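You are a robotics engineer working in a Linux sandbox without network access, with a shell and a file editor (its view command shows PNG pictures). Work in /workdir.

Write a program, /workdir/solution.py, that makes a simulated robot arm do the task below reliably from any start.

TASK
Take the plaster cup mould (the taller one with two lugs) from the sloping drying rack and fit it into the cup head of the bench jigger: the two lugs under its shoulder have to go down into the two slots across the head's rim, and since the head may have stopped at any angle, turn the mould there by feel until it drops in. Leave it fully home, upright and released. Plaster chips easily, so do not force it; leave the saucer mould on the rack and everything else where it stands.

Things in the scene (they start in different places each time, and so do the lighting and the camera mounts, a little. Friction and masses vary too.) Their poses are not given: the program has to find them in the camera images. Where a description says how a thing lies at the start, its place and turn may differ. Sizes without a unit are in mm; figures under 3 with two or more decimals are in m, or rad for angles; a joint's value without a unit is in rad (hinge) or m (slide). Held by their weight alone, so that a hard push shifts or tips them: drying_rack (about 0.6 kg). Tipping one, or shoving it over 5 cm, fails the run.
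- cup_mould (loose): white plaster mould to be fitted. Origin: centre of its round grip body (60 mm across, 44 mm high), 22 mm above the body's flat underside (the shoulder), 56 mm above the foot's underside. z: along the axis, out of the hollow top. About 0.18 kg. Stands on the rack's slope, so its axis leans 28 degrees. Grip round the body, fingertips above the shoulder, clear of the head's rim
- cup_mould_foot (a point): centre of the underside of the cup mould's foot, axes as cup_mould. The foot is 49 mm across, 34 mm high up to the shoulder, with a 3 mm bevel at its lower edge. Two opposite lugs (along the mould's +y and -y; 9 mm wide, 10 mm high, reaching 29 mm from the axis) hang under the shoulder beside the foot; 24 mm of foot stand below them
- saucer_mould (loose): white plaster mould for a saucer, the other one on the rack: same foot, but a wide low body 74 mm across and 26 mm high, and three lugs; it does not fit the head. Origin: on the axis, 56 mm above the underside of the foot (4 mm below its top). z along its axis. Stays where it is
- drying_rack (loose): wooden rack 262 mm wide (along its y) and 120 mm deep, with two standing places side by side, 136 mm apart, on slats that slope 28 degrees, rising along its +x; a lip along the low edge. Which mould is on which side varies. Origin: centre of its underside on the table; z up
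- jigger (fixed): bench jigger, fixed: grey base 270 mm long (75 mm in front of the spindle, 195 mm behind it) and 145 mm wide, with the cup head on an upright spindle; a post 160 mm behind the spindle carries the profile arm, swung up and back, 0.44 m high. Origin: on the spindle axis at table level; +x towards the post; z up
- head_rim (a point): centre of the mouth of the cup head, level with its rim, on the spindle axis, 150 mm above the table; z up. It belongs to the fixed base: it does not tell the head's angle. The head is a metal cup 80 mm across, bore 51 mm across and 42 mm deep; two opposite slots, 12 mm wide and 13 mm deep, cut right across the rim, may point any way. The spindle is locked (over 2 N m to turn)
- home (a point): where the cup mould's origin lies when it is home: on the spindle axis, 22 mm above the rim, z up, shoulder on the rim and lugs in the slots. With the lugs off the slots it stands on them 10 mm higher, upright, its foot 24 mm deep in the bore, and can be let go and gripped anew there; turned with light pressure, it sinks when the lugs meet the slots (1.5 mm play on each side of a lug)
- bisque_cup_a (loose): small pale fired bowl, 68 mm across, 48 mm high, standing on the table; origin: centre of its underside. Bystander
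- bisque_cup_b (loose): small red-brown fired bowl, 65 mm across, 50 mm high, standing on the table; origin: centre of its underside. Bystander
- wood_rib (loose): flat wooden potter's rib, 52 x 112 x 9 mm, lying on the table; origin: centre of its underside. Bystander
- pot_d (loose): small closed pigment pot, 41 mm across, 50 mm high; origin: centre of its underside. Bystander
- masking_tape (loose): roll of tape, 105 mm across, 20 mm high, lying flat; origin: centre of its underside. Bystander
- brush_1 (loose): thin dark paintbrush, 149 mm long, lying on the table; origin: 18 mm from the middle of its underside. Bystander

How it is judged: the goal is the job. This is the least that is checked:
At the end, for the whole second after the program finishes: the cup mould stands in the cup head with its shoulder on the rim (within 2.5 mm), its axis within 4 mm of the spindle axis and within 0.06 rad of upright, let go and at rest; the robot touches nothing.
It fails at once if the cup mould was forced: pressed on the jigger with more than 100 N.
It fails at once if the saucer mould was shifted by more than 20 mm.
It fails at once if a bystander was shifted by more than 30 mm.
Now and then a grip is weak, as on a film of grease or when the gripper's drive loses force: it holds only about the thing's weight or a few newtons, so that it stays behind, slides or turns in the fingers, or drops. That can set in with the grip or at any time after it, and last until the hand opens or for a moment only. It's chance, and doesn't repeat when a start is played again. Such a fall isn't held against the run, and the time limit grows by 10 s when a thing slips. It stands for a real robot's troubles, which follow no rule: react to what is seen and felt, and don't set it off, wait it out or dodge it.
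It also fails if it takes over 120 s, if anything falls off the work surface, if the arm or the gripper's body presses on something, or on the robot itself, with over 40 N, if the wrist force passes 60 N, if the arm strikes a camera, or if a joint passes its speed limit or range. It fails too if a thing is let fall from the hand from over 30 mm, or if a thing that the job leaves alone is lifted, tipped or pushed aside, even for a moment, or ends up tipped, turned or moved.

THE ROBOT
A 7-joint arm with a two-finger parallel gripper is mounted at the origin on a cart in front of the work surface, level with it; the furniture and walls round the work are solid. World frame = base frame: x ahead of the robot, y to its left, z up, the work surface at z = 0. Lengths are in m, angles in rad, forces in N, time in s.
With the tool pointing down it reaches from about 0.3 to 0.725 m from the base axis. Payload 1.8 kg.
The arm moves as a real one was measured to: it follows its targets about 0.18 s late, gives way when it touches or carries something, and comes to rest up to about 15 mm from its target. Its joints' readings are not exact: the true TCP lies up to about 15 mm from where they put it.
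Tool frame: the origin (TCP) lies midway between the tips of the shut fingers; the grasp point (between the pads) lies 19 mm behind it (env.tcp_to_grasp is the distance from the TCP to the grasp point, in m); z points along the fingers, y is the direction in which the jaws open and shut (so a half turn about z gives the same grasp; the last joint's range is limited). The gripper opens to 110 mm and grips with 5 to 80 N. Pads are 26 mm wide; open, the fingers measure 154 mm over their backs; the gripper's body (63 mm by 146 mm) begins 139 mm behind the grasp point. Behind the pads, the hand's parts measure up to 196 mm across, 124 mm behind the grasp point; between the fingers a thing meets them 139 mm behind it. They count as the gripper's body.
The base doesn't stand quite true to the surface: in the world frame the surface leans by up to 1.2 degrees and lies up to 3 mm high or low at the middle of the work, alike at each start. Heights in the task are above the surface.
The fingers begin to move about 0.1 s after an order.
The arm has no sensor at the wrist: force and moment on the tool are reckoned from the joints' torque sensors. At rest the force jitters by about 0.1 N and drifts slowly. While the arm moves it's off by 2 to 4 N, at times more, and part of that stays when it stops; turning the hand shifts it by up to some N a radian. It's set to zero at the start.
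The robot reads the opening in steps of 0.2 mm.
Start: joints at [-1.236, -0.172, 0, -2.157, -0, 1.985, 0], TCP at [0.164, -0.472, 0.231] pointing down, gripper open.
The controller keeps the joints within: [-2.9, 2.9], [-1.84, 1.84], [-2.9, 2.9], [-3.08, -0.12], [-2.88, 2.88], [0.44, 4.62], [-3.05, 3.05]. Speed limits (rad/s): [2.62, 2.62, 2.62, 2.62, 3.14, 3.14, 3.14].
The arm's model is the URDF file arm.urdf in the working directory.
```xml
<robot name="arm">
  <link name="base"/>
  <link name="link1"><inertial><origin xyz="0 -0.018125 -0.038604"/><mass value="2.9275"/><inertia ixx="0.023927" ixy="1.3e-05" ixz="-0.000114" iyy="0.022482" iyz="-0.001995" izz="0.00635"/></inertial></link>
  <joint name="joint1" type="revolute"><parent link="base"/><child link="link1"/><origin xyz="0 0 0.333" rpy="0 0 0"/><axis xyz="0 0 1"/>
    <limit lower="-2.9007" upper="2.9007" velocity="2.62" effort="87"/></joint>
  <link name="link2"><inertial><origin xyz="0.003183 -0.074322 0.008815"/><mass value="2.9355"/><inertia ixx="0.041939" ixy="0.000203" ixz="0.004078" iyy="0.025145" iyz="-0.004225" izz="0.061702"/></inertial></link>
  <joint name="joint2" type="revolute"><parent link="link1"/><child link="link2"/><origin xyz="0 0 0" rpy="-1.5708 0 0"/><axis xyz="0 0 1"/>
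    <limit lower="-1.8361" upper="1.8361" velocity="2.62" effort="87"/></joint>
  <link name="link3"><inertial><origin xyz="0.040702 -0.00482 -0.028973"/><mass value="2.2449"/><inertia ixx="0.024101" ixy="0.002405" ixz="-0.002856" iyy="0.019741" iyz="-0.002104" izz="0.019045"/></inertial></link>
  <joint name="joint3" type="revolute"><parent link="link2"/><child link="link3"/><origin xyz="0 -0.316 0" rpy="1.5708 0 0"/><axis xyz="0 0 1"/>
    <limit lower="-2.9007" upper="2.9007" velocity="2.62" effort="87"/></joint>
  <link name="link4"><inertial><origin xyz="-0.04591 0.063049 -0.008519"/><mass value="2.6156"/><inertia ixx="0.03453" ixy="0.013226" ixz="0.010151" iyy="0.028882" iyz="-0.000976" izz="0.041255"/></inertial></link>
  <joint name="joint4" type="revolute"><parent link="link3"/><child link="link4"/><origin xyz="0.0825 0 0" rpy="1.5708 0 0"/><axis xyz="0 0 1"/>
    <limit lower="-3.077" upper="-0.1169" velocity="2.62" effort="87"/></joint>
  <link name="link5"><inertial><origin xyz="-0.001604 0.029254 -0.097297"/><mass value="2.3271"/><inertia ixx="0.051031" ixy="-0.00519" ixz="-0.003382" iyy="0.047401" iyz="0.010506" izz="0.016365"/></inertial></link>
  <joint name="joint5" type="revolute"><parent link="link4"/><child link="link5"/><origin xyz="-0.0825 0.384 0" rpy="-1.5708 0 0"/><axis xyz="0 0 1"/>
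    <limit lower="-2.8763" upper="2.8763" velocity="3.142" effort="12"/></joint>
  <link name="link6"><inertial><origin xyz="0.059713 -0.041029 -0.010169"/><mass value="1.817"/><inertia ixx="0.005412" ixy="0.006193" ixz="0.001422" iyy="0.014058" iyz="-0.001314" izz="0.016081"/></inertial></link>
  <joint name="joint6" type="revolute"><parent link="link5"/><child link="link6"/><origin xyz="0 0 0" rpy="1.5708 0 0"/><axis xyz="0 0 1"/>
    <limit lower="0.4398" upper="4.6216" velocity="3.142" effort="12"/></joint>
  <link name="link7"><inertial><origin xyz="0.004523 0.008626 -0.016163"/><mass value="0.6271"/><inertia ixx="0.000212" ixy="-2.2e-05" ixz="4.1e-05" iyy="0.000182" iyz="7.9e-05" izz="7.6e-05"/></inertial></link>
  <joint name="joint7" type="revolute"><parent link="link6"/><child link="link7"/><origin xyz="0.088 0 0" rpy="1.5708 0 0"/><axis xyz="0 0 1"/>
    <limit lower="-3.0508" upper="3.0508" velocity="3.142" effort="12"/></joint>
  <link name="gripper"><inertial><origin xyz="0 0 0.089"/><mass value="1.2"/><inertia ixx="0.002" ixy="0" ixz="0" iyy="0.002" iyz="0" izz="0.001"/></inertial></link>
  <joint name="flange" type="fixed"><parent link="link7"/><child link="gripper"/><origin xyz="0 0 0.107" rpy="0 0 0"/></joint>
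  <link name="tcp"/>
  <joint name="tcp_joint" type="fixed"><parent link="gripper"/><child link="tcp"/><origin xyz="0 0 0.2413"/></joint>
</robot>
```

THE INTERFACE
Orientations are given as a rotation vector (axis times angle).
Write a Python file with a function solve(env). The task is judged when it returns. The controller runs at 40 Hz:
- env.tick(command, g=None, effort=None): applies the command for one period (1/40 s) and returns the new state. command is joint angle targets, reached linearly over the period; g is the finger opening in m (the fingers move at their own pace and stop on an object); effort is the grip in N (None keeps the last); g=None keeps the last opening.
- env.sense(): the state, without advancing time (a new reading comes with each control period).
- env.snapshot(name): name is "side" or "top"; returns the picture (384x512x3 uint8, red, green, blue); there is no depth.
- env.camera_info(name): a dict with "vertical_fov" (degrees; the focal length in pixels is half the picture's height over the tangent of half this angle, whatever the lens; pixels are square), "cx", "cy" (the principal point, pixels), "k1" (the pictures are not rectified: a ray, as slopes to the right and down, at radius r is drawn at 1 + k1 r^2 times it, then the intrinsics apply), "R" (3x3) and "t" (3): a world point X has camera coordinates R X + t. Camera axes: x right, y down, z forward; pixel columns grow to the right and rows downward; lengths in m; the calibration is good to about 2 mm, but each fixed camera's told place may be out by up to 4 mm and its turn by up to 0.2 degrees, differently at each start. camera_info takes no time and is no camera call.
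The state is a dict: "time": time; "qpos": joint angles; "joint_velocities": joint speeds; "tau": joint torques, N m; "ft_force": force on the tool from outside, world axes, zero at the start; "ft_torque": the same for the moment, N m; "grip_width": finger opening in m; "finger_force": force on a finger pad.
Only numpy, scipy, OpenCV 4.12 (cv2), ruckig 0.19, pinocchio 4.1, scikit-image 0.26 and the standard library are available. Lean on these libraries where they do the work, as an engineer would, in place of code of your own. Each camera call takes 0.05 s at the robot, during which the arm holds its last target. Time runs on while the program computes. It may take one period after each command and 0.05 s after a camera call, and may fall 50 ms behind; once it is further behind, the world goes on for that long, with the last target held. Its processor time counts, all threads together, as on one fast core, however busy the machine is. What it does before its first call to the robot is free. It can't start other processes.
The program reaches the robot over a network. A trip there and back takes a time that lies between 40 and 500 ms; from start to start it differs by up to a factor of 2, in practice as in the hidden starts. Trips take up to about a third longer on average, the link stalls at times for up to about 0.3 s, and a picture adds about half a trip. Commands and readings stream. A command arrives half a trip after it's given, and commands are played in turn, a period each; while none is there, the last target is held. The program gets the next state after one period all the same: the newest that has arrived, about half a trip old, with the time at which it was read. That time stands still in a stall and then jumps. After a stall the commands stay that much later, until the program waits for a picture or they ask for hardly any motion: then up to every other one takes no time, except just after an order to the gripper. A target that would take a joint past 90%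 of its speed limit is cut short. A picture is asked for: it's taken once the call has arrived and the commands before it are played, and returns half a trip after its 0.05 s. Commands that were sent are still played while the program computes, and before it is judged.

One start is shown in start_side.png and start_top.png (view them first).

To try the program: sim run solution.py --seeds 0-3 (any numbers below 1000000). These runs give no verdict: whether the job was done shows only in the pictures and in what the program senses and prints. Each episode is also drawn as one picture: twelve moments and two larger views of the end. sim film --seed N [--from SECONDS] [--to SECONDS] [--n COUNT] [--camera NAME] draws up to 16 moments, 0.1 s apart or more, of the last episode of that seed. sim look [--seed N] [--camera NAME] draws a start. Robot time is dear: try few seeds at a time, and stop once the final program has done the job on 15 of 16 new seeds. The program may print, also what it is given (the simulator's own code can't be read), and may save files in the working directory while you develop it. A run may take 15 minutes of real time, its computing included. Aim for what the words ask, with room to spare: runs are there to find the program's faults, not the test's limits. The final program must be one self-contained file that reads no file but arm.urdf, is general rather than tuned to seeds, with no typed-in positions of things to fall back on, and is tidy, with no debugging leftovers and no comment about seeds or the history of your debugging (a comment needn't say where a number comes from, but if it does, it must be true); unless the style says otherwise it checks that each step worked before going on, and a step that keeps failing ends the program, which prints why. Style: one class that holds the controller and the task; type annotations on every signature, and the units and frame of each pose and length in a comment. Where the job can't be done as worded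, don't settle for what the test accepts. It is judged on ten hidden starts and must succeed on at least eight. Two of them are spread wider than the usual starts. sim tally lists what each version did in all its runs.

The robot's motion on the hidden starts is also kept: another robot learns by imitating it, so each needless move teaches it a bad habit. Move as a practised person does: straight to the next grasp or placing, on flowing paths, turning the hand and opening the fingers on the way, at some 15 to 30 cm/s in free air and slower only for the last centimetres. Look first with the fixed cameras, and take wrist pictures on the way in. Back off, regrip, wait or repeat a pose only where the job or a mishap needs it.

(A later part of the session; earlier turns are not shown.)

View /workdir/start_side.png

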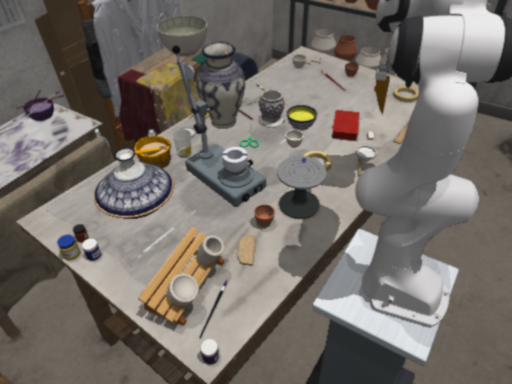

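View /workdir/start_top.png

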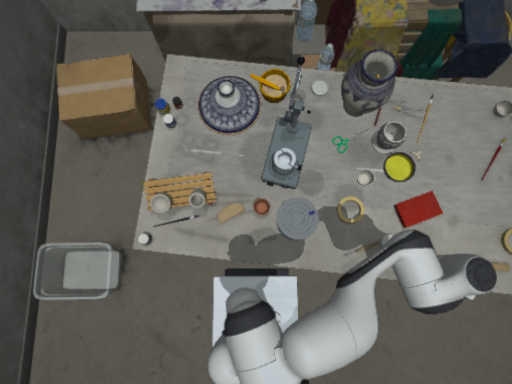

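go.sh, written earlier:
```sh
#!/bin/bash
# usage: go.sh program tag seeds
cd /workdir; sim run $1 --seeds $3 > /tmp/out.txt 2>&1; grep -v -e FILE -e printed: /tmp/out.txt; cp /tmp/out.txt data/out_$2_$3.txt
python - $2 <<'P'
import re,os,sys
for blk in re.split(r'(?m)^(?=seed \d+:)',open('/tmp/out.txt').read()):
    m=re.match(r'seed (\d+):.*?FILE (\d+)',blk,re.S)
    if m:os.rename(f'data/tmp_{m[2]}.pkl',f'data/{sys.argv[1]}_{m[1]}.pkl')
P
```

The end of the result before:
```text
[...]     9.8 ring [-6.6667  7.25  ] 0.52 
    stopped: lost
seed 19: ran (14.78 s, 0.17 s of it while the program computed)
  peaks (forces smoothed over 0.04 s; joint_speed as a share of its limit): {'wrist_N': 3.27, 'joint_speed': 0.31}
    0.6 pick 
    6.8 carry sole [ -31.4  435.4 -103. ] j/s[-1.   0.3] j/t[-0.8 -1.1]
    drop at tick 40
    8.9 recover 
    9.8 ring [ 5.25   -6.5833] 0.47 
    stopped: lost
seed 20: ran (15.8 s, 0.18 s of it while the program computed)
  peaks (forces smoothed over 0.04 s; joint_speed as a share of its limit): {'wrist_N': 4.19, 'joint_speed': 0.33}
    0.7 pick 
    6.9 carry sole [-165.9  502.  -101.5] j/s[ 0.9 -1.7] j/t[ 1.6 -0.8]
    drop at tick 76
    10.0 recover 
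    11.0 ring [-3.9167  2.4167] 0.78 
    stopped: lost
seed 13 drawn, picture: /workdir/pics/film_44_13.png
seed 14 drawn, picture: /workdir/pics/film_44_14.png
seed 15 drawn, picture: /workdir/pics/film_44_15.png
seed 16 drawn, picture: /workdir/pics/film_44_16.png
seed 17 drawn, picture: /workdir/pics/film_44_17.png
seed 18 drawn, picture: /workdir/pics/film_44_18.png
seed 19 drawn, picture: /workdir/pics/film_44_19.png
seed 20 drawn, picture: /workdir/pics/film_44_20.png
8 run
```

```bash
cd /workdir; cat > /tmp/t.py <<'E'
import sys;sys.path[:0]=['/workdir/dev']
from ana import *
T=[]
for k in range(13,21):
    d=rd(f'd1_{k}');s,t=d['pics'][-2]['im'],d['pics'][-1]['im']
    T.append(np.hstack([cv2.resize(t[70:270,130:370],None,fx=2,fy=2,interpolation=cv2.INTER_CUBIC),cv2.resize(s[110:350,60:348],None,fx=5/3,fy=5/3,interpolation=cv2.INTER_CUBIC)]))
cv2.imwrite('/tmp/a.png',np.vstack([np.hstack(T[i*2:i*2+2]) for i in range(4)])[...,::-1])
E
python /tmp/t.py
```

View /tmp/a.png

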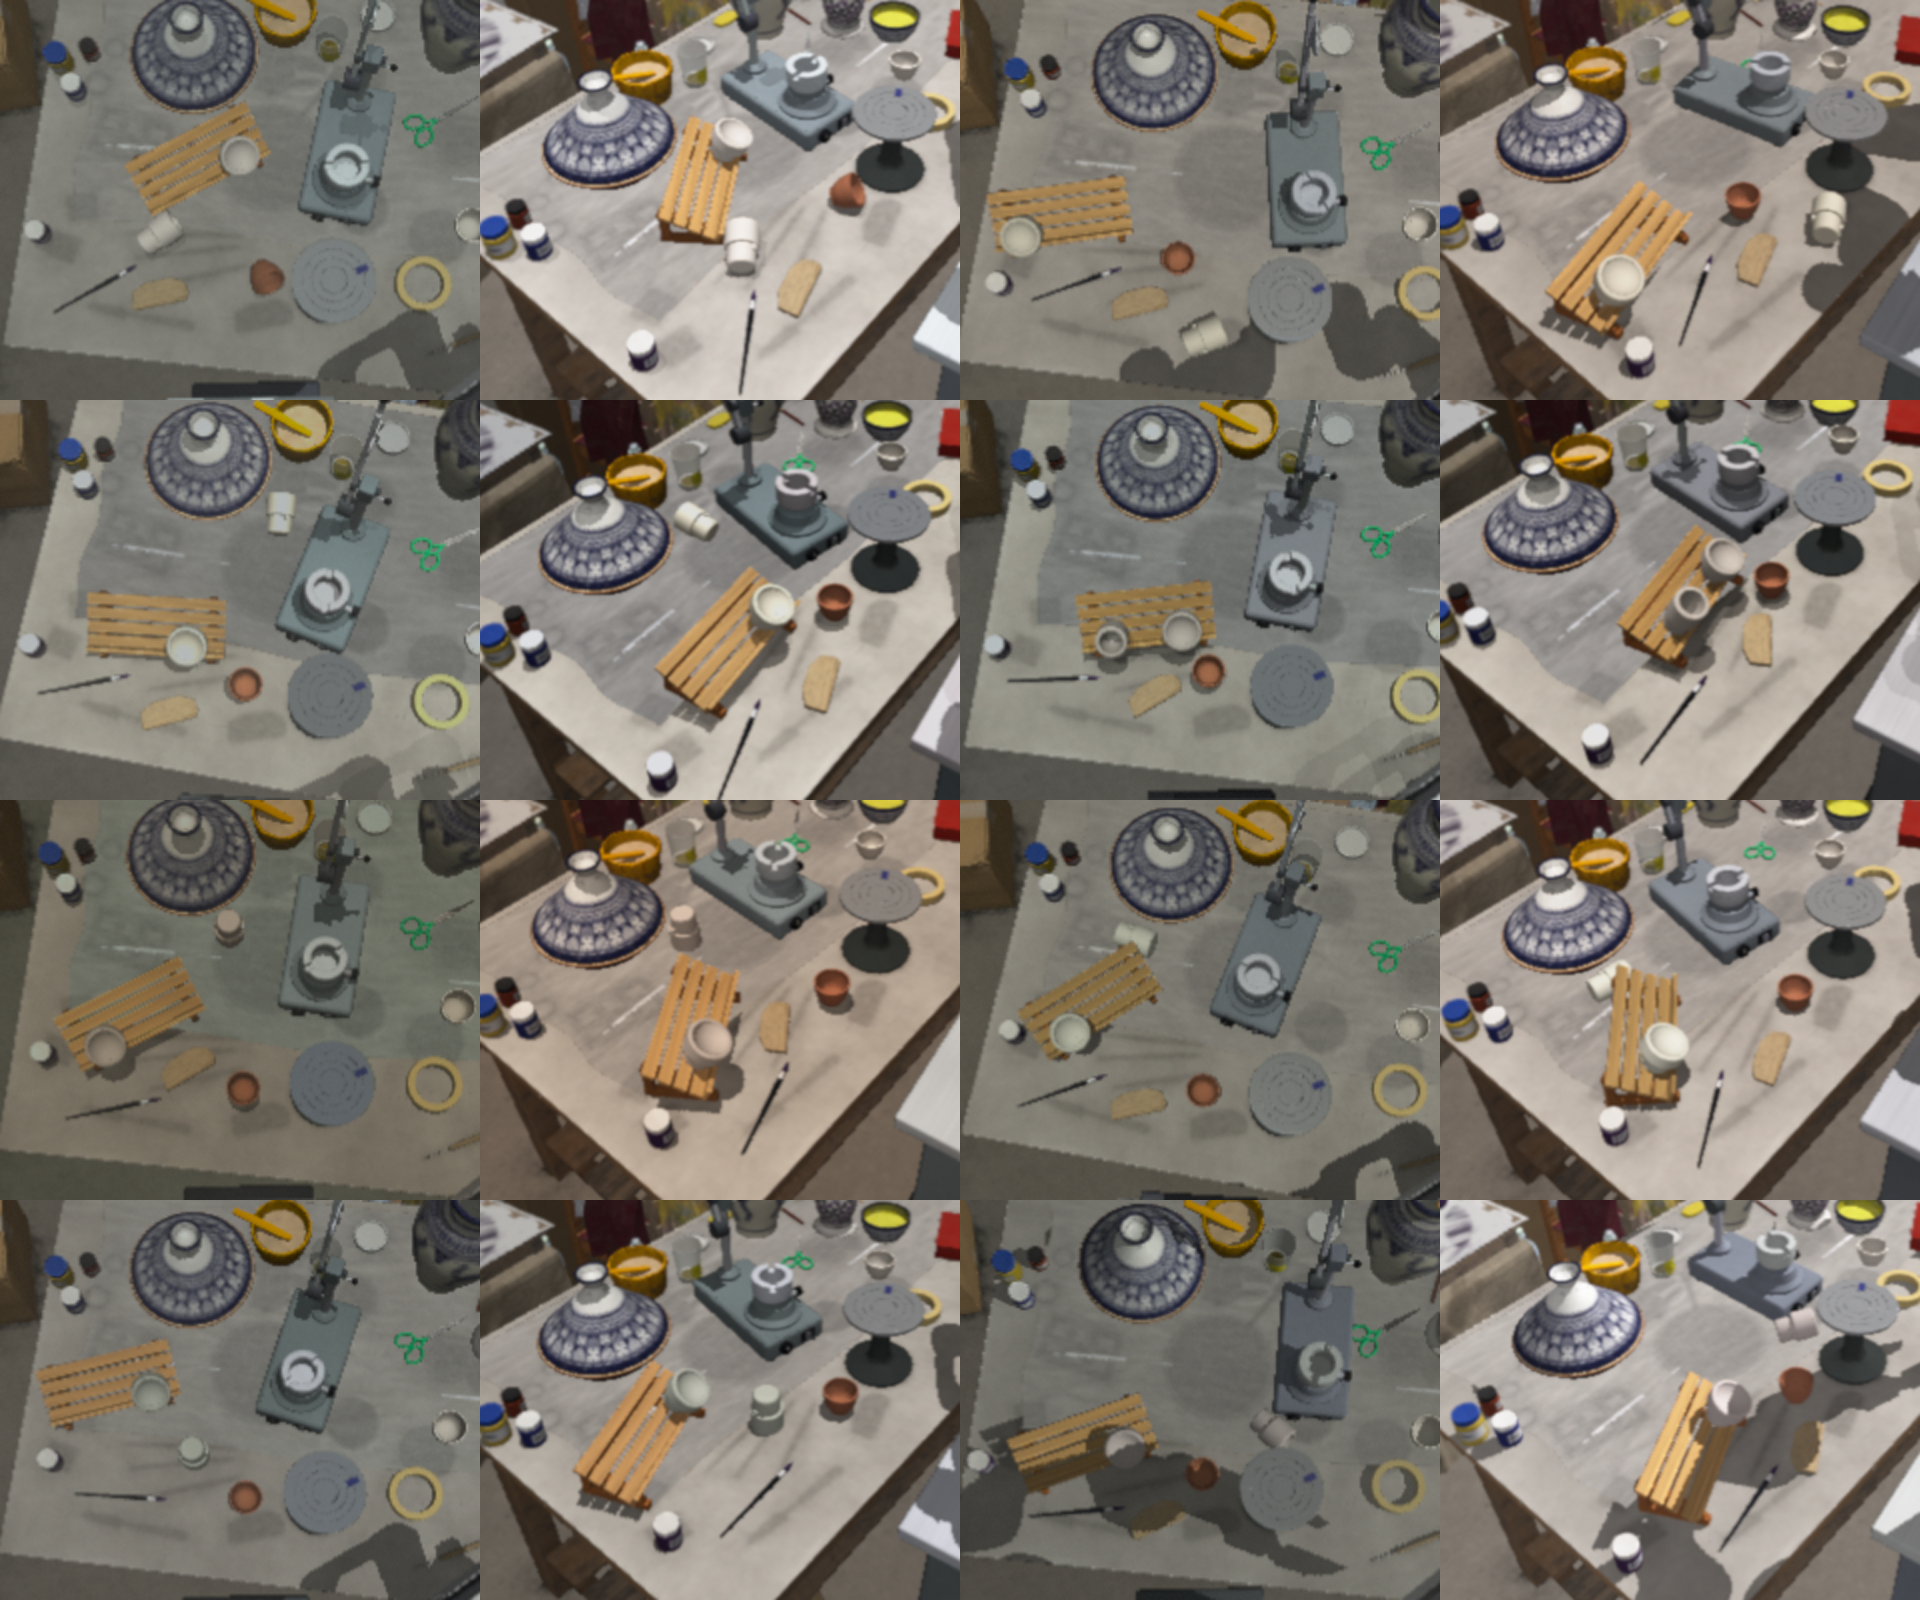

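```bash
cd /workdir; cat > /tmp/t.py <<'E'
import sys;sys.path[:0]=['/workdir/dev']
from ana import *
import off
for n in('v2_11','v2_12'):
    L=rd(n)['log'];p=None
    for l in L:
        c=(round(l['finger_force']),round(l['grip_width']*1e3,1),l['e'])
        if c!=p and (l['finger_force']>0 or (p and p[0]>0)):print(n,round(l['time'],2),c)
        p=c
R=[]
for k in range(20):
    d=load(k)[0];f=S.MouldFitter(off.Env(d));p={c:f.look(c) for c in S.CAMERAS};rack=f.find_rack(p);f.find_on_rack(p);side=np.sign(rack.actInv(f.estimate['mould'])[1])
    sa=rack*pin.SE3(pin.exp3(-S.SLOPE*S.Y),S.SAUCER_PLACE*[1,-side,1]);R.append([[np.mean([f.fit_ring(c,p[c],sa,(ro,ri))[1] for c in p]) for ri in(.028,.029,.030,.031,.032)] for ro in (.036,.037,.038)])
print(np.mean(R,0)*100,np.array(R)[11]*100)
E
python /tmp/t.py
```

```text
v2_11 5.97 (0, 62.1, 30.0)
v2_11 5.99 (31, 57.6, 30.0)
v2_11 6.03 (30, 57.6, 30.0)
v2_11 10.13 (30, 57.8, 30.0)
v2_11 12.36 (30, 57.6, 30.0)
v2_11 13.57 (30, 57.6, 13.0)
v2_11 13.81 (13, 58.2, 13.0)
v2_11 14.26 (13, 58.4, 13.0)
v2_11 14.41 (13, 58.2, 13.0)
v2_11 14.46 (13, 58.0, 13.0)
v2_11 14.96 (13, 58.2, 13.0)
v2_11 15.11 (13, 58.4, 13.0)
v2_11 15.58 (0, 63.2, 13.0)
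v2_11 15.61 (0, 70.0, 13.0)
v2_11 15.63 (0, 77.2, 13.0)
v2_11 15.66 (0, 81.5, 13.0)
v2_12 6.68 (31, 57.6, 30.0)
v2_12 6.71 (30, 57.6, 30.0)
v2_12 12.11 (30, 57.6, 13.0)
v2_12 12.43 (12, 58.2, 13.0)
v2_12 12.46 (13, 58.2, 13.0)
v2_12 14.26 (6, 58.9, 13.0)
v2_12 14.28 (0, 61.3, 13.0)
[[115.8406 119.5282 118.1573 109.3052  91.6139]
 [116.9605 120.8746 119.6648 111.0573  93.5846]
 [113.5238 117.1576 115.8928 107.3032  89.972 ]] [[123.1925 117.9264 108.3793  94.5887  77.5449]
 [124.0744 118.7388 109.2763  95.2077  77.9702]
 [121.2609 115.7931 106.1601  91.8477  74.2392]]
```

```bash
cd /workdir; python - <<'E'
import sys;sys.path.insert(0,'dev')
from ed import *
rep("SAUCER_RADII = (0.037, 0.031)","SAUCER_RADII = (0.037, 0.029)")
between('''    def find_on_rack(''','''        rack = self.find_rack''','''    def find_mould(self, pictures: dict[str, Array]) -> None:
        """Finds which place on the rack holds the cup mould."""
''')
between('''        layouts = []''','    def find_head','''        layouts = []
        for side in (-1, 1):
            cup = rack * pin.SE3(lean, CUP_PLACE * [1, side, 1])
            saucer = rack * pin.SE3(lean, SAUCER_PLACE * [1, -side, 1])
            layouts.append((sum(self.fit_ring(camera, picture, *ring)[1] for camera, picture in pictures.items()
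                                for ring in ((cup, CUP_RADII), (saucer, SAUCER_RADII))), cup))
        self.rack_place = max(layouts, key=lambda layout: layout[0])[1]
        if not self.sight_on_rack(pictures, 0.85):
            raise RuntimeError("the cup mould is not to be seen on the rack")

    def sight_on_rack(self, pictures: dict[str, Array], least_score: float) -> bool:
        """Whether the mould's top shows at its place on the rack; if so, notes just where."""
        fits = {camera: self.fit_ring(camera, picture, self.rack_place, CUP_RADII) for camera, picture in pictures.items()}
        if min(score for _, score in fits.values()) < least_score:
            return False
        self.place_mould(self.rack_place * pin.SE3(np.eye(3), -TOP * Z), [0.05, 0.05, 0.0012])
        for camera, (shift, _) in fits.items():
            self.sighted("mould", camera, lambda: self.mould().act(TOP * Z), shift, 0.2)
        return True

''')
rep("SAUCER_RADII = (0.037, 0.029)","CUP_RADII, SAUCER_RADII = (BODY_RADIUS, HOLLOW_RADIUS), (0.037, 0.029)")
rep('''        if not self.find_on_rack(pictures):
            raise RuntimeError("the cup mould is not to be seen on the rack")
''','''        self.find_mould(pictures)
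''')
rep("self.start_pictures = pictures =","pictures =")
rep("        self.start_pictures: dict[str, Array] = {}\n","        self.rack_place = pin.SE3.Identity()  # world frame, m: the mould's top as it stands on the rack\n")
rep("        self.pitch = 0.0  # rad, of the hand from the mould's axis in the grasp that is planned\n","")
between('''        picture = self.look("side")
        shift, quality = self.fit_ring''','    def run(','''        for _ in range(2):
            picture = self.look("side")
            if self.sight_on_rack({"side": picture}, 1.05):
                self.reconcile()
                return self.pick
            height = self.height_in_head(picture)
            if height is not None:
                self.seen_in_head(height)
                return None if height < LUG_HEIGHT / 2 else self.regrip
            self.travel(self.start_joints, self.route(self.hand(self.start_joints).translation))
        raise RuntimeError("lost")

''')
save()
E
dev/go.sh dev/wrap.py v3 100-111 | cut -c1-150
```

```text
seed 100: ran (17.07 s, 0.32 s of it while the program computed)
  peaks (forces smoothed over 0.04 s; joint_speed as a share of its limit): {'wrist_N': 7.31, 'joint_speed': 0.37}
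    0.7 pick 
    6.6 carry sole [-42.5 203.9 -99.4] j/s[ 0.8 -0.7] j/t[ 0.8 -1.2]
    9.6 aim sole [ 3.4 -1.9 48.8] held [ -0.6   0.  -11.7] pitch 0.00 j/s[-0.1 -0.8] j/t[ 0.  -0.3] m/s[0.7 0.9] m/s[0.5 0.8]
    11.8 down sole [  2.1  -0.8 -21.6]
    12.8 caught sole [ -1.1  -0.4 -24.8] lug 0.8 way -1
    13.6 home 0.0101 sole [  0.   -0.5 -31.8]
    15.6 height 0.0007 1.43 
seed 101: ran (18.1 s, 0.28 s of it while the program computed)
  peaks (forces smoothed over 0.04 s; joint_speed as a share of its limit): {'wrist_N': 7.64, 'joint_speed': 0.33}
    0.8 pick 
    7.3 carry sole [ -18.5  408.7 -103.3] j/s[-0.  0.] j/t[ 0.6 -0.7]
    10.8 aim sole [ 3.8 -2.1 50.4] held [  0.1   0.  -13.8] pitch 0.00 j/s[-0.  -0.6] j/t[ 0.2 -0.1] m/s[ 0.2 -0.4] m/s[ 0.1 -0.4]
    13.0 down sole [  1.   -0.2 -24.2]
    13.9 caught sole [ -0.9   0.2 -26.8] lug 2.3 way 1
    14.7 home 0.0104 sole [ -0.6   0.  -34.5]
    16.7 height -0.0000 1.87 
seed 102: ran (19.71 s, 0.33 s of it while the program computed)
  peaks (forces smoothed over 0.04 s; joint_speed as a share of its limit): {'wrist_N': 7.62, 'joint_speed': 0.37}
    1.0 pick 
    7.5 carry sole [ -61.5  352.8 -100.9] j/s[ 0.6 -1.1] j/t[ 0.8 -1.2]
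    11.5 aim sole [ 5.9 -0.2 51. ] held [ -0.1   0.  -14.2] pitch 0.01 j/s[-0.9 -0.2] j/t[-0.4 -1. ] m/s[ 0.  -0.1] m/s[ 0.7 -0.5]
    14.1 down sole [  0.4   1.  -21.9]
    15.2 caught sole [ -2.5   2.4 -24.5] lug -1.4 way 1
    16.0 home 0.0099 sole [ -3.3   2.2 -31.8]
    18.2 height -0.0000 1.42 
seed 103: ran (18.69 s, 0.31 s of it while the program computed)
  peaks (forces smoothed over 0.04 s; joint_speed as a share of its limit): {'wrist_N': 7.66, 'joint_speed': 0.38}
    0.9 pick 
    6.9 carry sole [-148.3  381.2 -101.1] j/s[-0.6  1.4] j/t[-1.8  0.2]
    10.7 aim sole [ 3.8 -1.9 51. ] held [  0.7   0.  -11.3] pitch 0.14 j/s[ 0.2 -0.2] j/t[ 0.1 -0.6] m/s[0.2 0.2] m/s[0.4 0.3]
    13.1 down sole [  2.5  -1.8 -24. ]
    14.2 caught sole [  1.   -2.2 -27.2] lug 1.4 way -1
    15.0 home 0.0103 sole [  1.9  -2.4 -34.3]
    17.2 height -0.0000 1.64 
seed 104: ran (17.18 s, 0.28 s of it while the program computed)
  peaks (forces smoothed over 0.04 s; joint_speed as a share of its limit): {'wrist_N': 7.82, 'joint_speed': 0.34}
    0.6 pick 
    6.6 carry sole [ -70.   364.4 -102.5] j/s[1.9 0.6] j/t[0.1 0.9]
    10.1 aim sole [ 4.8  1.2 50.4] held [ -1.1   0.  -13. ] pitch 0.00 j/s[-0.3 -0.3] j/t[-0.4  0.6] m/s[-0.  -0.3] m/s[-0.  -0.2]
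    12.3 down sole [  0.9  -0.1 -24.2]
    13.2 caught sole [ -0.9   0.2 -26.9] lug 1.9 way 1
    13.9 home 0.0106 sole [ -0.5  -0.3 -34.8]
    15.8 height 0.0007 1.29 
seed 105: ran (18.12 s, 0.28 s of it while the program computed)
  peaks (forces smoothed over 0.04 s; joint_speed as a share of its limit): {'wrist_N': 8.7, 'joint_speed': 0.33}
    0.8 pick 
    7.0 carry sole [  29.9  377.8 -103.3] j/s[0.1 0.1] j/t[-0.1 -0.7]
    10.5 aim sole [ 3.8 -1.6 51.5] held [ -1.2   0.  -13.3] pitch 0.00 j/s[-0.1  0.1] j/t[0.1 0.1] m/s[ 0.1 -0.5] m/s[ 0.3 -0.6]
    13.0 down sole [  1.5  -0.3 -24.2]
    13.8 caught sole [  1.2  -0.3 -24.7] lug 3.3 way 1
    14.6 home 0.0103 sole [  0.5  -0.5 -34.5]
    16.7 height -0.0015 1.77 
seed 106: ran (17.84 s, 0.28 s of it while the program computed)
  peaks (forces smoothed over 0.04 s; joint_speed as a share of its limit): {'wrist_N': 5.6, 'joint_speed': 0.3}
    0.6 pick 
    7.1 carry sole [ -12.9  494.9 -104.2] j/s[0.9 0.2] j/t[ 1.1 -0.2]
    10.6 aim sole [ 5.1 -1.3 51.4] held [ -0.    0.  -13.5] pitch 0.00 j/s[ 0.1 -1.3] j/t[ 1.  -0.4] m/s[ 0.  -0.5] m/s[-0.3 -0.6]
    12.9 down sole [  0.8  -0.3 -23.5]
    13.9 caught sole [ -1.9   0.4 -26.4] lug 0.8 way -1
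    14.6 home 0.0103 sole [  0.1  -0.2 -33.8]
    16.4 height -0.0008 1.58 
seed 107: ran (16.87 s, 0.3 s of it while the program computed)
  peaks (forces smoothed over 0.04 s; joint_speed as a share of its limit): {'wrist_N': 5.59, 'joint_speed': 0.33}
    0.6 pick 
    6.2 carry sole [-135.   367.6 -101.4] j/s[ 0.3 -0.5] j/t[ 0.2 -1.1]
    9.7 aim sole [ 5.4 -1.1 51.9] held [ -0.3   0.  -13. ] pitch 0.06 j/s[-0.7 -0.3] j/t[-0.5 -0.8] m/s[ 0. -0.] m/s[ 0.7 -0.4]
    11.9 down sole [  0.7   0.5 -24.5]
    12.9 caught sole [ -0.8   1.  -27. ] lug -1.4 way 1
    13.7 home 0.0106 sole [ -1.2  -0.1 -35. ]
    15.5 height -0.0015 1.60 
seed 108: ran (19.02 s, 0.28 s of it while the program computed)
  peaks (forces smoothed over 0.04 s; joint_speed as a share of its limit): {'wrist_N': 7.12, 'joint_speed': 0.32}
    1.0 pick 
    7.3 carry sole [-118.2  377.6 -101. ] j/s[ 0.2 -1.4] j/t[ 0.8 -1.6]
    11.3 aim sole [ 5.   1.6 49.6] held [  0.6   0.  -13.5] pitch 0.00 j/s[-0.3  0.3] j/t[-0.9 -0.7] m/s[0.  0.3] m/s[0.2 0.3]
    13.6 down sole [  1.7  -0.1 -22.1]
    14.6 caught sole [ -0.2   0.3 -25.1] lug -1.7 way -1
    15.3 home 0.0098 sole [  0.7   0.5 -31.8]
    17.5 height 0.0007 1.38 
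seed 109: ran (18.17 s, 0.32 s of it while the program computed)
  peaks (forces smoothed over 0.04 s; joint_speed as a share of its limit): {'wrist_N': 6.35, 'joint_speed': 0.34}
    0.9 pick 
    6.8 carry sole [-102.2  169.2  -99. ] j/s[ 1.2 -0.8] j/t[0.6 0.5]
    10.4 aim sole [ 6.   0.2 49.5] held [ -0.    0.  -13.8] pitch 0.07 j/s[-0.4  0.4] j/t[-0.8 -1.3] m/s[ 0.4 -0.5] m/s[ 0.4 -0.4]
    12.7 down sole [  1.1   0.2 -22.9]
    13.8 caught sole [  0.2   0.5 -25.6] lug -1.7 way 1
    14.6 home 0.0106 sole [  0.1  -1.8 -33.4]
    16.7 height -0.0004 1.54 
seed 110: ran (17.68 s, 0.28 s of it while the program computed)
  peaks (forces smoothed over 0.04 s; joint_speed as a share of its limit): {'wrist_N': 8.43, 'joint_speed': 0.35}
    0.8 pick 
    6.9 carry sole [ -40.6  338.9 -102.9] j/s[ 1.6 -0.4] j/t[0.5 0.8]
    10.3 aim sole [ 3.1 -3.1 52.5] held [ -1.2   0.  -14.7] pitch 0.01 j/s[-0.3 -0.8] j/t[-0.5 -0.6] m/s[ 0.6 -1.1] m/s[ 1.3 -1. ]
    12.6 down sole [  1.5  -0.8 -24.7]
    13.4 caught sole [  0.2  -0.8 -27.8] lug 2.7 way 1
    14.2 home 0.0104 sole [  0.8  -1.  -35.1]
    16.2 height -0.0000 1.73 
seed 111: ran (18.19 s, 0.3 s of it while the program computed)
  peaks (forces smoothed over 0.04 s; joint_speed as a share of its limit): {'wrist_N': 7.82, 'joint_speed': 0.37}
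    0.9 pick 
    7.1 carry sole [-109.7  306.4 -100. ] j/s[ 0.7 -1.7] j/t[ 1.1 -1.4]
    10.6 aim sole [ 7.4  0.9 52. ] held [  1.    0.  -14.8] pitch 0.01 j/s[-0.5 -0.8] j/t[-0.1 -0.5] m/s[-0.6 -0.5] m/s[-0.5 -0.4]
    13.1 down sole [  0.5   0.1 -22.4]
    13.9 caught sole [ -2.2   0.6 -24.8] lug -2.6 way -1
    14.7 home 0.0101 sole [ -1.2   0.3 -32.4]
    16.7 height -0.0008 1.52 
seed 100 drawn, picture: /workdir/pics/film_56_100.png
seed 101 drawn, picture: /workdir/pics/film_56_101.png
seed 102 drawn, picture: /workdir/pics/film_56_102.png
seed 103 drawn, picture: /workdir/pics/film_56_103.png
seed 104 drawn, picture: /workdir/pics/film_56_104.png
seed 105 drawn, picture: /workdir/pics/film_56_105.png
seed 106 drawn, picture: /workdir/pics/film_56_106.png
seed 107 drawn, picture: /workdir/pics/film_56_107.png
seed 108 drawn, picture: /workdir/pics/film_56_108.png
seed 109 drawn, picture: /workdir/pics/film_56_109.png
seed 110 drawn, picture: /workdir/pics/film_56_110.png
seed 111 drawn, picture: /workdir/pics/film_56_111.png
12 run
```

View /workdir/pics/film_56_103.png

```bash
cd /workdir; cat > dev/sp.py <<'E'
import sys;sys.path[:0]=['/workdir/dev']
from ana import *
from rob import jac
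pan=[]
for n in sys.argv[1:]:
    L=rd(n)['log'];t=[l['time'] for l in L];V=np.array([jac(l['qpos'])@l['joint_velocities'] for l in L])
    pan+=[(n+' speed, turn rate/4',t,[np.linalg.norm(V[:,:3],axis=1),np.linalg.norm(V[:,3:],axis=1)/4]),('xyz',t,np.array([fk(l['qpos'])[0] for l in L]).T),('q1,2,3,5,7',t,np.array([l['qpos'][[0,1,2,4,6]] for l in L]).T),('F',t,np.array([l['ft_force'] for l in L]).T),('Tz',t,[[l['ft_torque'][2] for l in L]])]
plot(pan,'/tmp/b.png',H=140)
E
python dev/sp.py v3_103 v3_105
```

View /tmp/b.png

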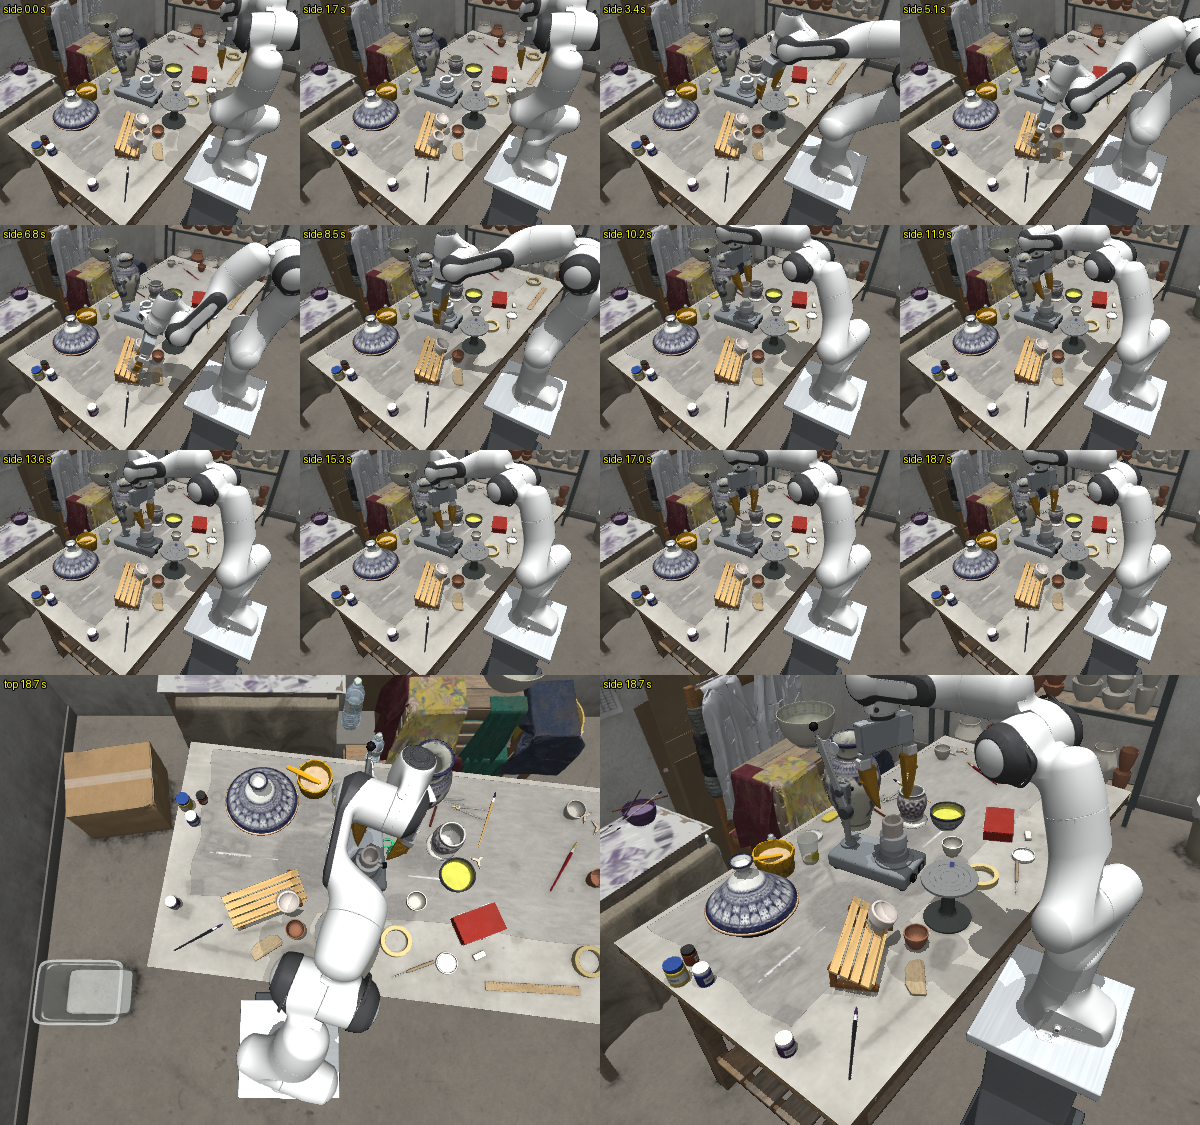

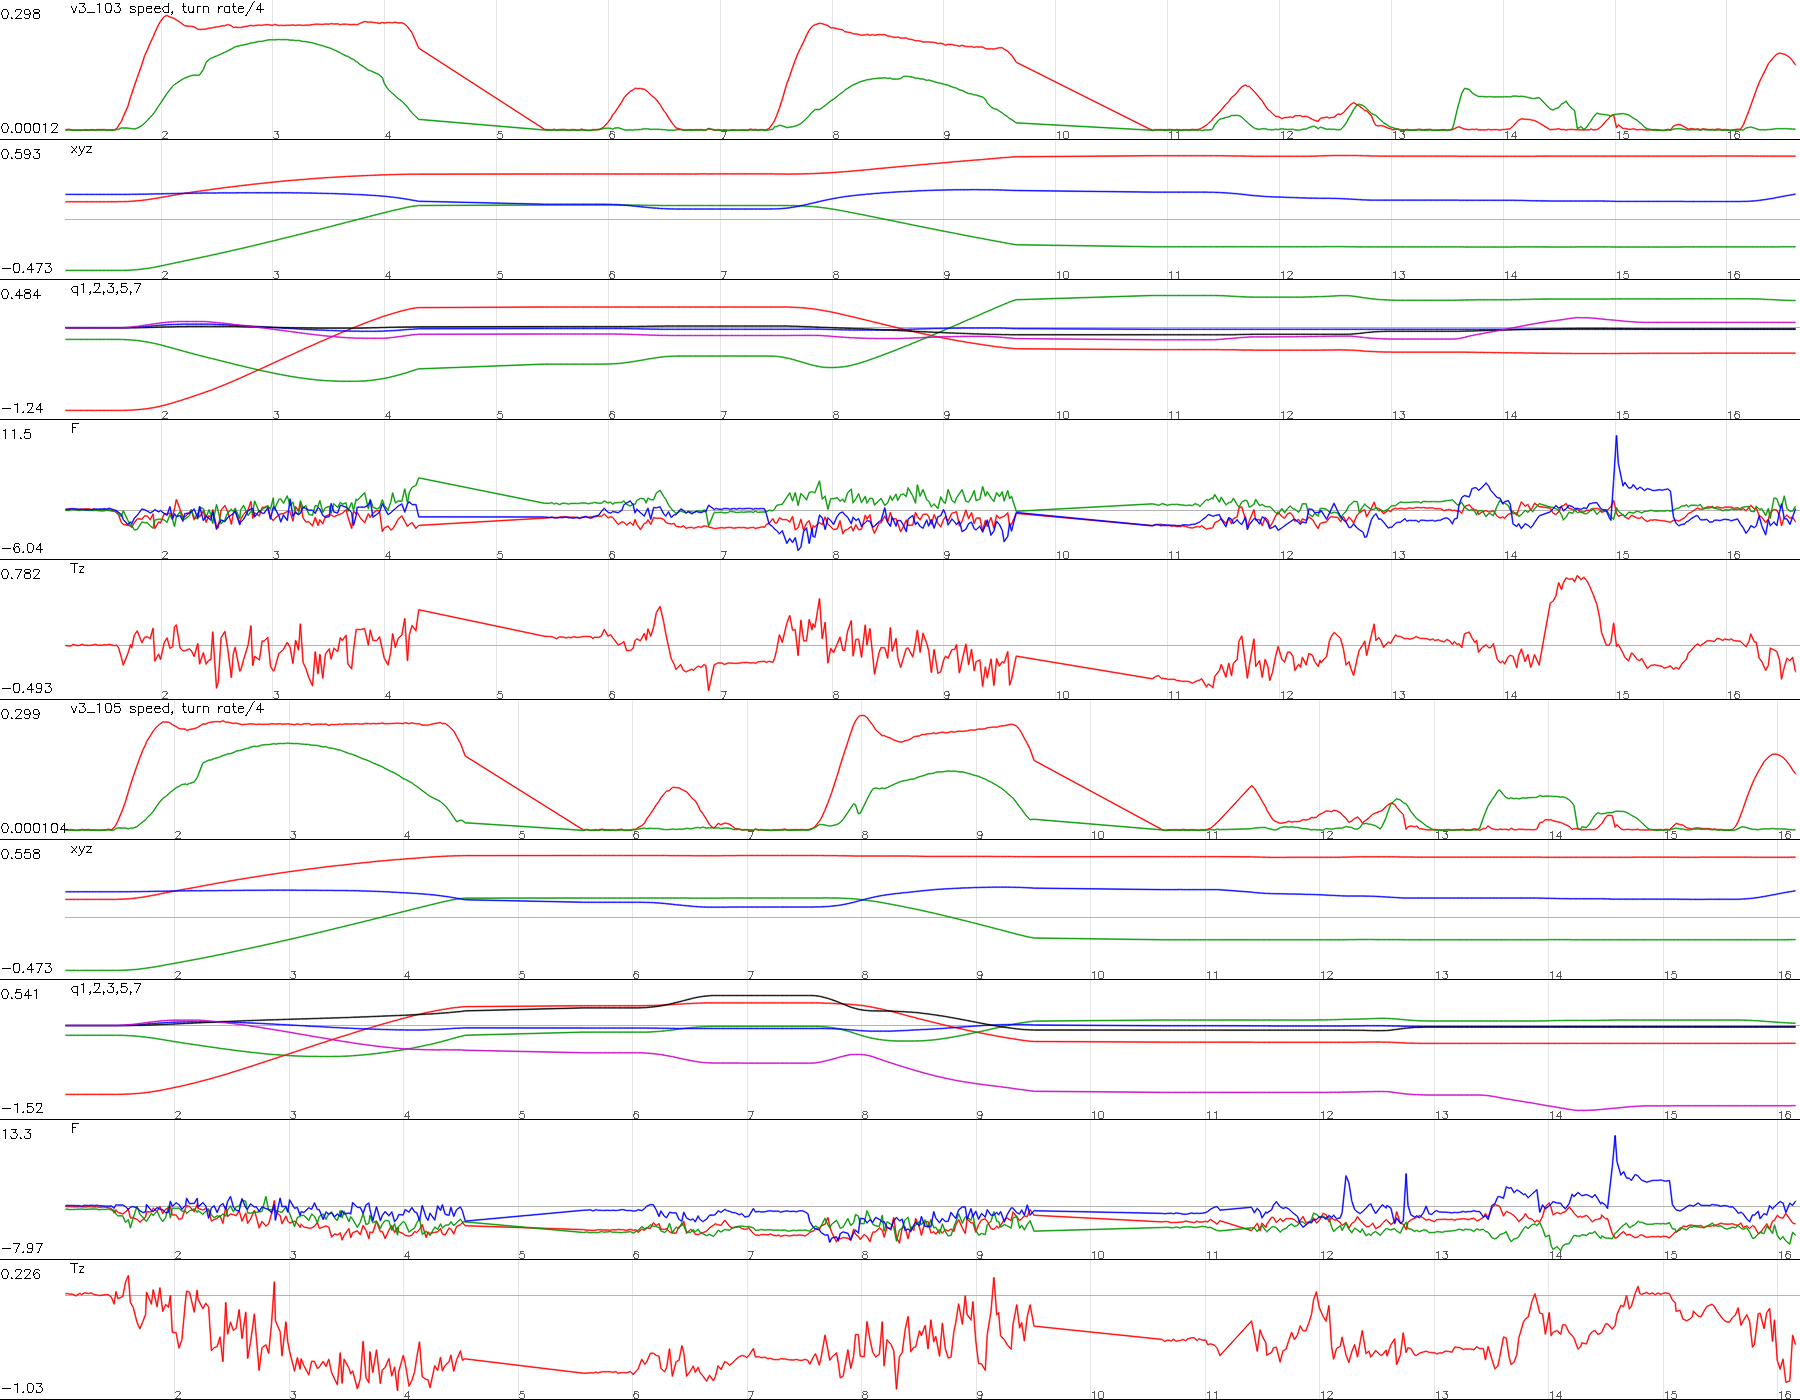

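```bash
cd /workdir; cat > dev/replay.py <<'E'
import sys;sys.path[:0]=['/workdir/dev']
from ana import *
names=[f'v3_{k}' for k in range(100,112)]+[f'v2_{k}' for k in(7,8,9,10,12)]
D={n:rd(n) for n in names}
for pre,pcap,hcap in[(1,1,1),(1,0,1),(1,0,0),(0,0,1),(0,0,0)]:
    E=[];G=[]
    for n,d in D.items():
        f=S.MouldFitter(Env(d));f.survey();im=f.look('side')
        if pre:f.sight_fingers(im,f.hand().inverse()*f.mould())
        im=f.look('top')
        if pcap:f.sight_cap(im)
        f.reconcile();m={m['tag']:m for m in d['marks']};f.grasp_joints=m['aim']['gj'];g=f.hand(f.grasp_joints).actInv(f.estimate['mould'])
        im=f.look('side');f.sight_fingers(im,f.held());t=f.look('top')
        if hcap:f.sight_cap(t)
        f.reconcile();f.sight_held(im);f.reconcile()
        if pre and pcap:d['g']=f.hand(f.grasp_joints).actInv(f.estimate['mould'])
        G.append(1e3*(g-d['g']));R=f.upright(f.facing())
        e=[1e3*R.T@((f.hand(m[k]['st']['qpos'])*f.held()).act(S.SOLE*S.Z)-f.estimate['head']) for k in m if k in('turn','caught','release')];E.append(np.r_[np.mean(e,0)[:2],e[0][2]])
    print(pre,pcap,hcap,'bore mean',np.mean(E,0),'sd',np.std(E,0),'max',abs(E-np.mean(E,0)).max(0),' grasp sd',np.std(G,0),'max',np.abs(G).max(0))
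E
python dev/replay.py
```

```text
1 1 1 bore mean [  0.3  -0.3 -23.5] sd [0.6 1.2 1. ] max [1.1 2.9 1.9]  grasp sd [0.4 0.4 0.5] max [1.4 0.6 1.3]
1 0 1 bore mean [  0.4  -0.4 -23.6] sd [0.6 1.2 1. ] max [1.2 2.9 1.8]  grasp sd [0.5 0.7 0.6] max [1.6 1.6 1.4]
1 0 0 bore mean [  0.3  -0.3 -23.6] sd [0.6 1.4 1. ] max [1.4 3.2 2.2]  grasp sd [0.5 0.7 0.6] max [1.6 1.6 1.4]
0 0 1 bore mean [  0.4  -0.4 -23.4] sd [0.6 1.2 1. ] max [1.4 3.  2.2]  grasp sd [1.7 2.3 0.8] max [4.  4.5 1.5]
0 0 0 bore mean [  0.4  -0.3 -23.4] sd [0.5 1.6 1.1] max [1.2 3.5 2.5]  grasp sd [1.7 2.3 0.8] max [4.  4.5 1.5]
```

```bash
cd /workdir; cat > /tmp/t.py <<'E'
import sys;sys.path[:0]=['/workdir/dev']
from ana import *
import off
T=[]
for k in list(range(20))+list(range(100,112)):
    e=off.Env(load(k)[0]) if k<20 else Env(rd(f'v3_{k}'));f=S.MouldFitter(e);p={c:f.look(c) for c in S.CAMERAS};f.find_mould(p);f.find_head(p);f.reconcile();o=[];so=f.search
    def se(*a):r=so(*a);o.append('%s %.2f'%(r[0].round(1),r[1]));return r
    f.search=se;f.sight_fingers(p['side'],f.hand().inverse()*f.mould());f.sight_cap(p['top']);f.reconcile()
    chi=sum((((f.estimate[n]-m)/s)**2).sum() for n,(m,s) in f.priors.items())+sum((i()**2).sum() for _,i in f.evidence)
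    print(k,o,'chi %.1f'%chi,len(f.evidence))
    T.append(crop(np.uint8(p['side']),f.project('side',f.hand().act(-.04*S.Z)),36,3))
cv2.imwrite('/tmp/a.png',np.vstack([np.hstack(T[i*8:i*8+8]) for i in range(4)])[...,::-1])
E
python /tmp/t.py
```

View /tmp/a.png

```text
0 ['[ 0.  -3.5] 0.41', '[-0.  -1.1] 0.90', '[-0.7 -0.2] 1.34'] chi 10.9 6
1 ['[ 0.5 -2. ] 0.42', '[ 0.4 -0.1] 1.48', '[-0.8  0.6] 1.26'] chi 3.4 6
2 ['[-1.  -1.5] 0.52', '[-1.5 -1.6] 1.52', '[-0.8 -1.8] 1.49'] chi 16.7 6
3 ['[ 1. -4.] 0.39', '[ 2.  -0.9] 1.42'] chi 2.8 5
4 ['[ 1. -3.] 0.40', '[ 0.7 -0.8] 1.11', '[-1.2  1.1] 1.37'] chi 11.7 6
5 ['[ 1.  -2.5] 0.58', '[ 0.4 -0.5] 1.83', '[-0.1  0.1] 1.39'] chi 1.9 6
6 ['[ 0.5 -3. ] 0.39', '[ 1.2 -0.6] 1.39'] chi 2.0 5
7 ['[ 0. -4.] 0.39', '[ 0.4 -0.4] 1.27'] chi 0.7 5
8 ['[ 1.5 -3.5] 0.64', '[ 1.  -1.4] 1.68', '[2.5 0.1] 1.52'] chi 6.1 6
9 ['[-1.5 -2.5] 0.41', '[-1.6 -1.4] 1.39', '[-1.9 -1.8] 1.45'] chi 17.0 6
10 ['[ 0. -2.] 0.41', '[-0.2 -0.7] 1.13', '[-1.4  0. ] 1.38'] chi 6.2 6
11 ['[ 0.  -2.5] 0.40', '[ 0.2 -0.5] 1.40'] chi 9.6 5
12 ['[ 0.5 -2.5] 0.50', '[-0.2 -1.2] 1.70', '[-1.3  0.7] 1.42'] chi 7.6 6
13 ['[ 1.  -2.5] 0.51', '[ 0.6 -1.6] 1.70', '[0.3 0.7] 1.33'] chi 6.6 6
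14 ['[-0.5 -2. ] 0.67', '[-0.7 -0.5] 1.74', '[-0.5 -0.7] 1.38'] chi 4.0 6
15 ['[ 1.5 -1.5] 0.62', '[ 0.8 -0.1] 1.85', '[0. 0.] 1.36'] chi 2.4 6
16 ['[ 1. -3.] 0.63', '[ 0.7 -1.9] 1.86', '[1.9 0.2] 1.54'] chi 6.2 6
17 ['[ 1.5 -3. ] 0.39', '[0.8 1.2] 1.17'] chi 2.8 5
18 ['[ 0.  -2.5] 0.39', '[-1.9 -1.5] 1.33'] chi 4.8 5
19 ['[-1.  -2.5] 0.39', '[-1.9 -1.7] 1.31'] chi 5.3 5
100 ['[ 0.5 -4. ] 0.39', '[ 1.4 -0.5] 1.41'] chi 6.2 5
101 ['[ 0.5 -3. ] 0.64', '[ 0.2 -1. ] 1.81', '[ 0.7 -0.5] 1.46'] chi 2.3 6
102 ['[ 0.5 -3. ] 0.73', '[ 0.  -1.5] 1.74', '[ 1.4 -1.2] 1.31'] chi 10.4 6
103 ['[ 0. -2.] 0.62', '[-0.2  0.4] 1.48', '[-3.1  0.4] 1.44'] chi 6.9 6
104 ['[ 2. -2.] 0.64', '[ 1.7 -0.7] 1.81', '[0.2 0.6] 1.39'] chi 4.7 6
105 ['[ 0.  -3.5] 0.41', '[-0.1 -1.1] 1.56', '[-0.9  0. ] 1.41'] chi 11.1 6
106 ['[ 1.5 -2.5] 0.53', '[ 1. -1.] 1.52', '[0.9 0.3] 1.42'] chi 4.6 6
107 ['[ 0.  -2.5] 0.45', '[-0.2 -1.7] 1.60', '[ 0.2 -1.1] 1.35'] chi 11.4 6
108 ['[ 0. -3.] 0.39', '[ 1.4 -1.2] 1.37'] chi 3.7 5
109 ['[ 1.5 -1.5] 0.64', '[ 1.2 -0.4] 1.86', '[1.4 0.1] 1.40'] chi 6.6 6
110 ['[ 1.5 -2.5] 0.38', '[1.2 0.9] 1.42'] chi 8.0 5
111 ['[ 0.5 -2. ] 0.40', '[ 1.4 -0.6] 1.22'] chi 2.8 5
```

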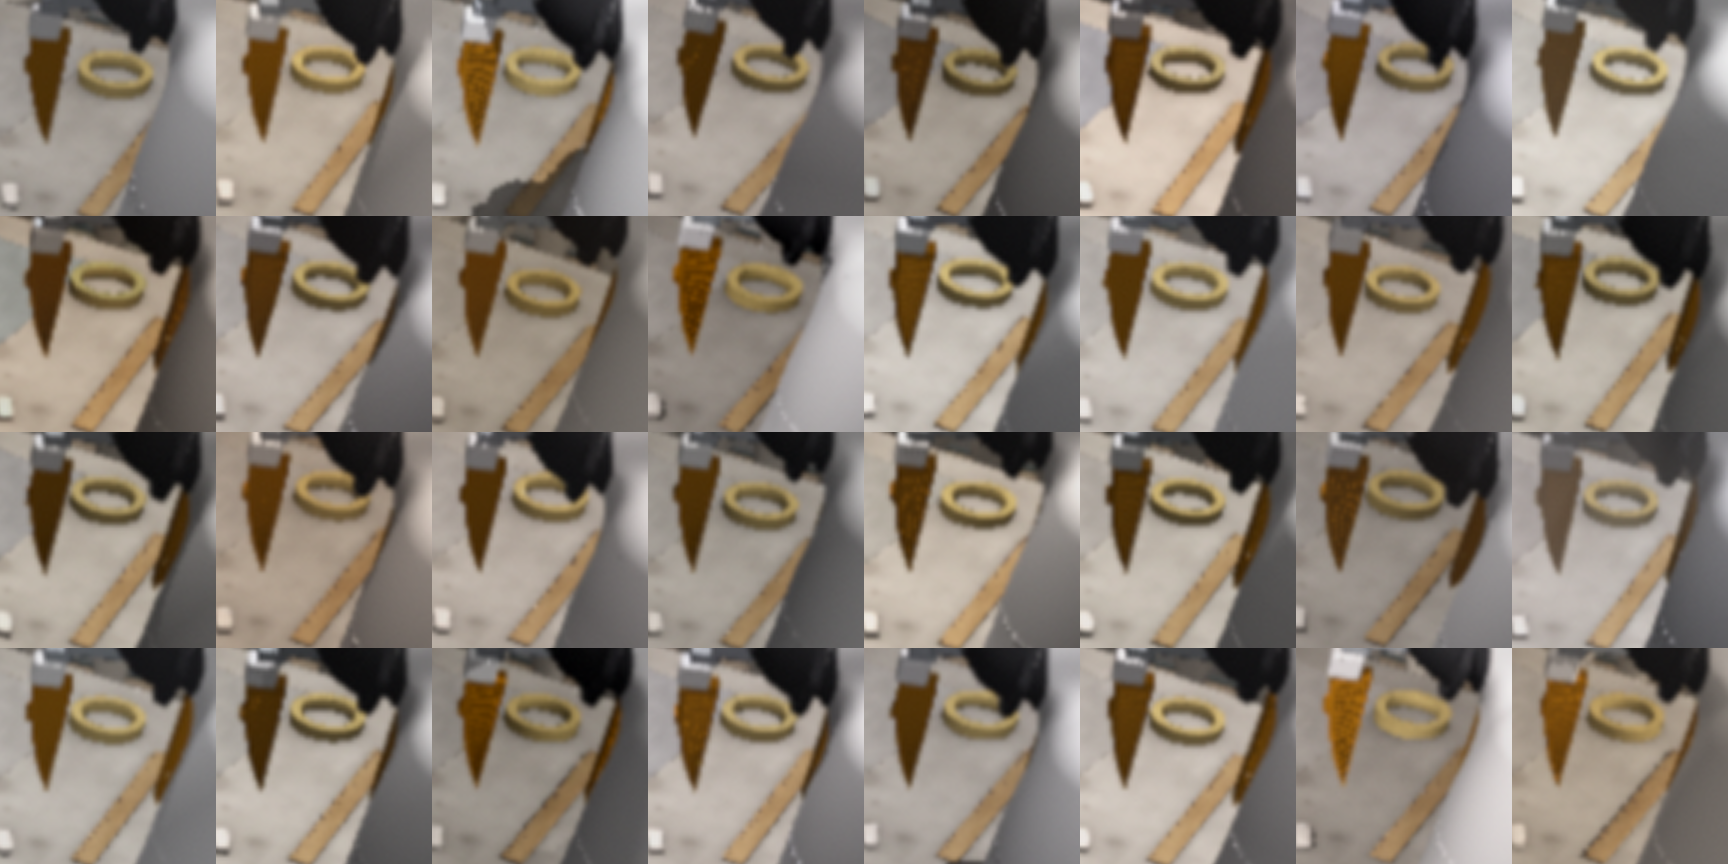

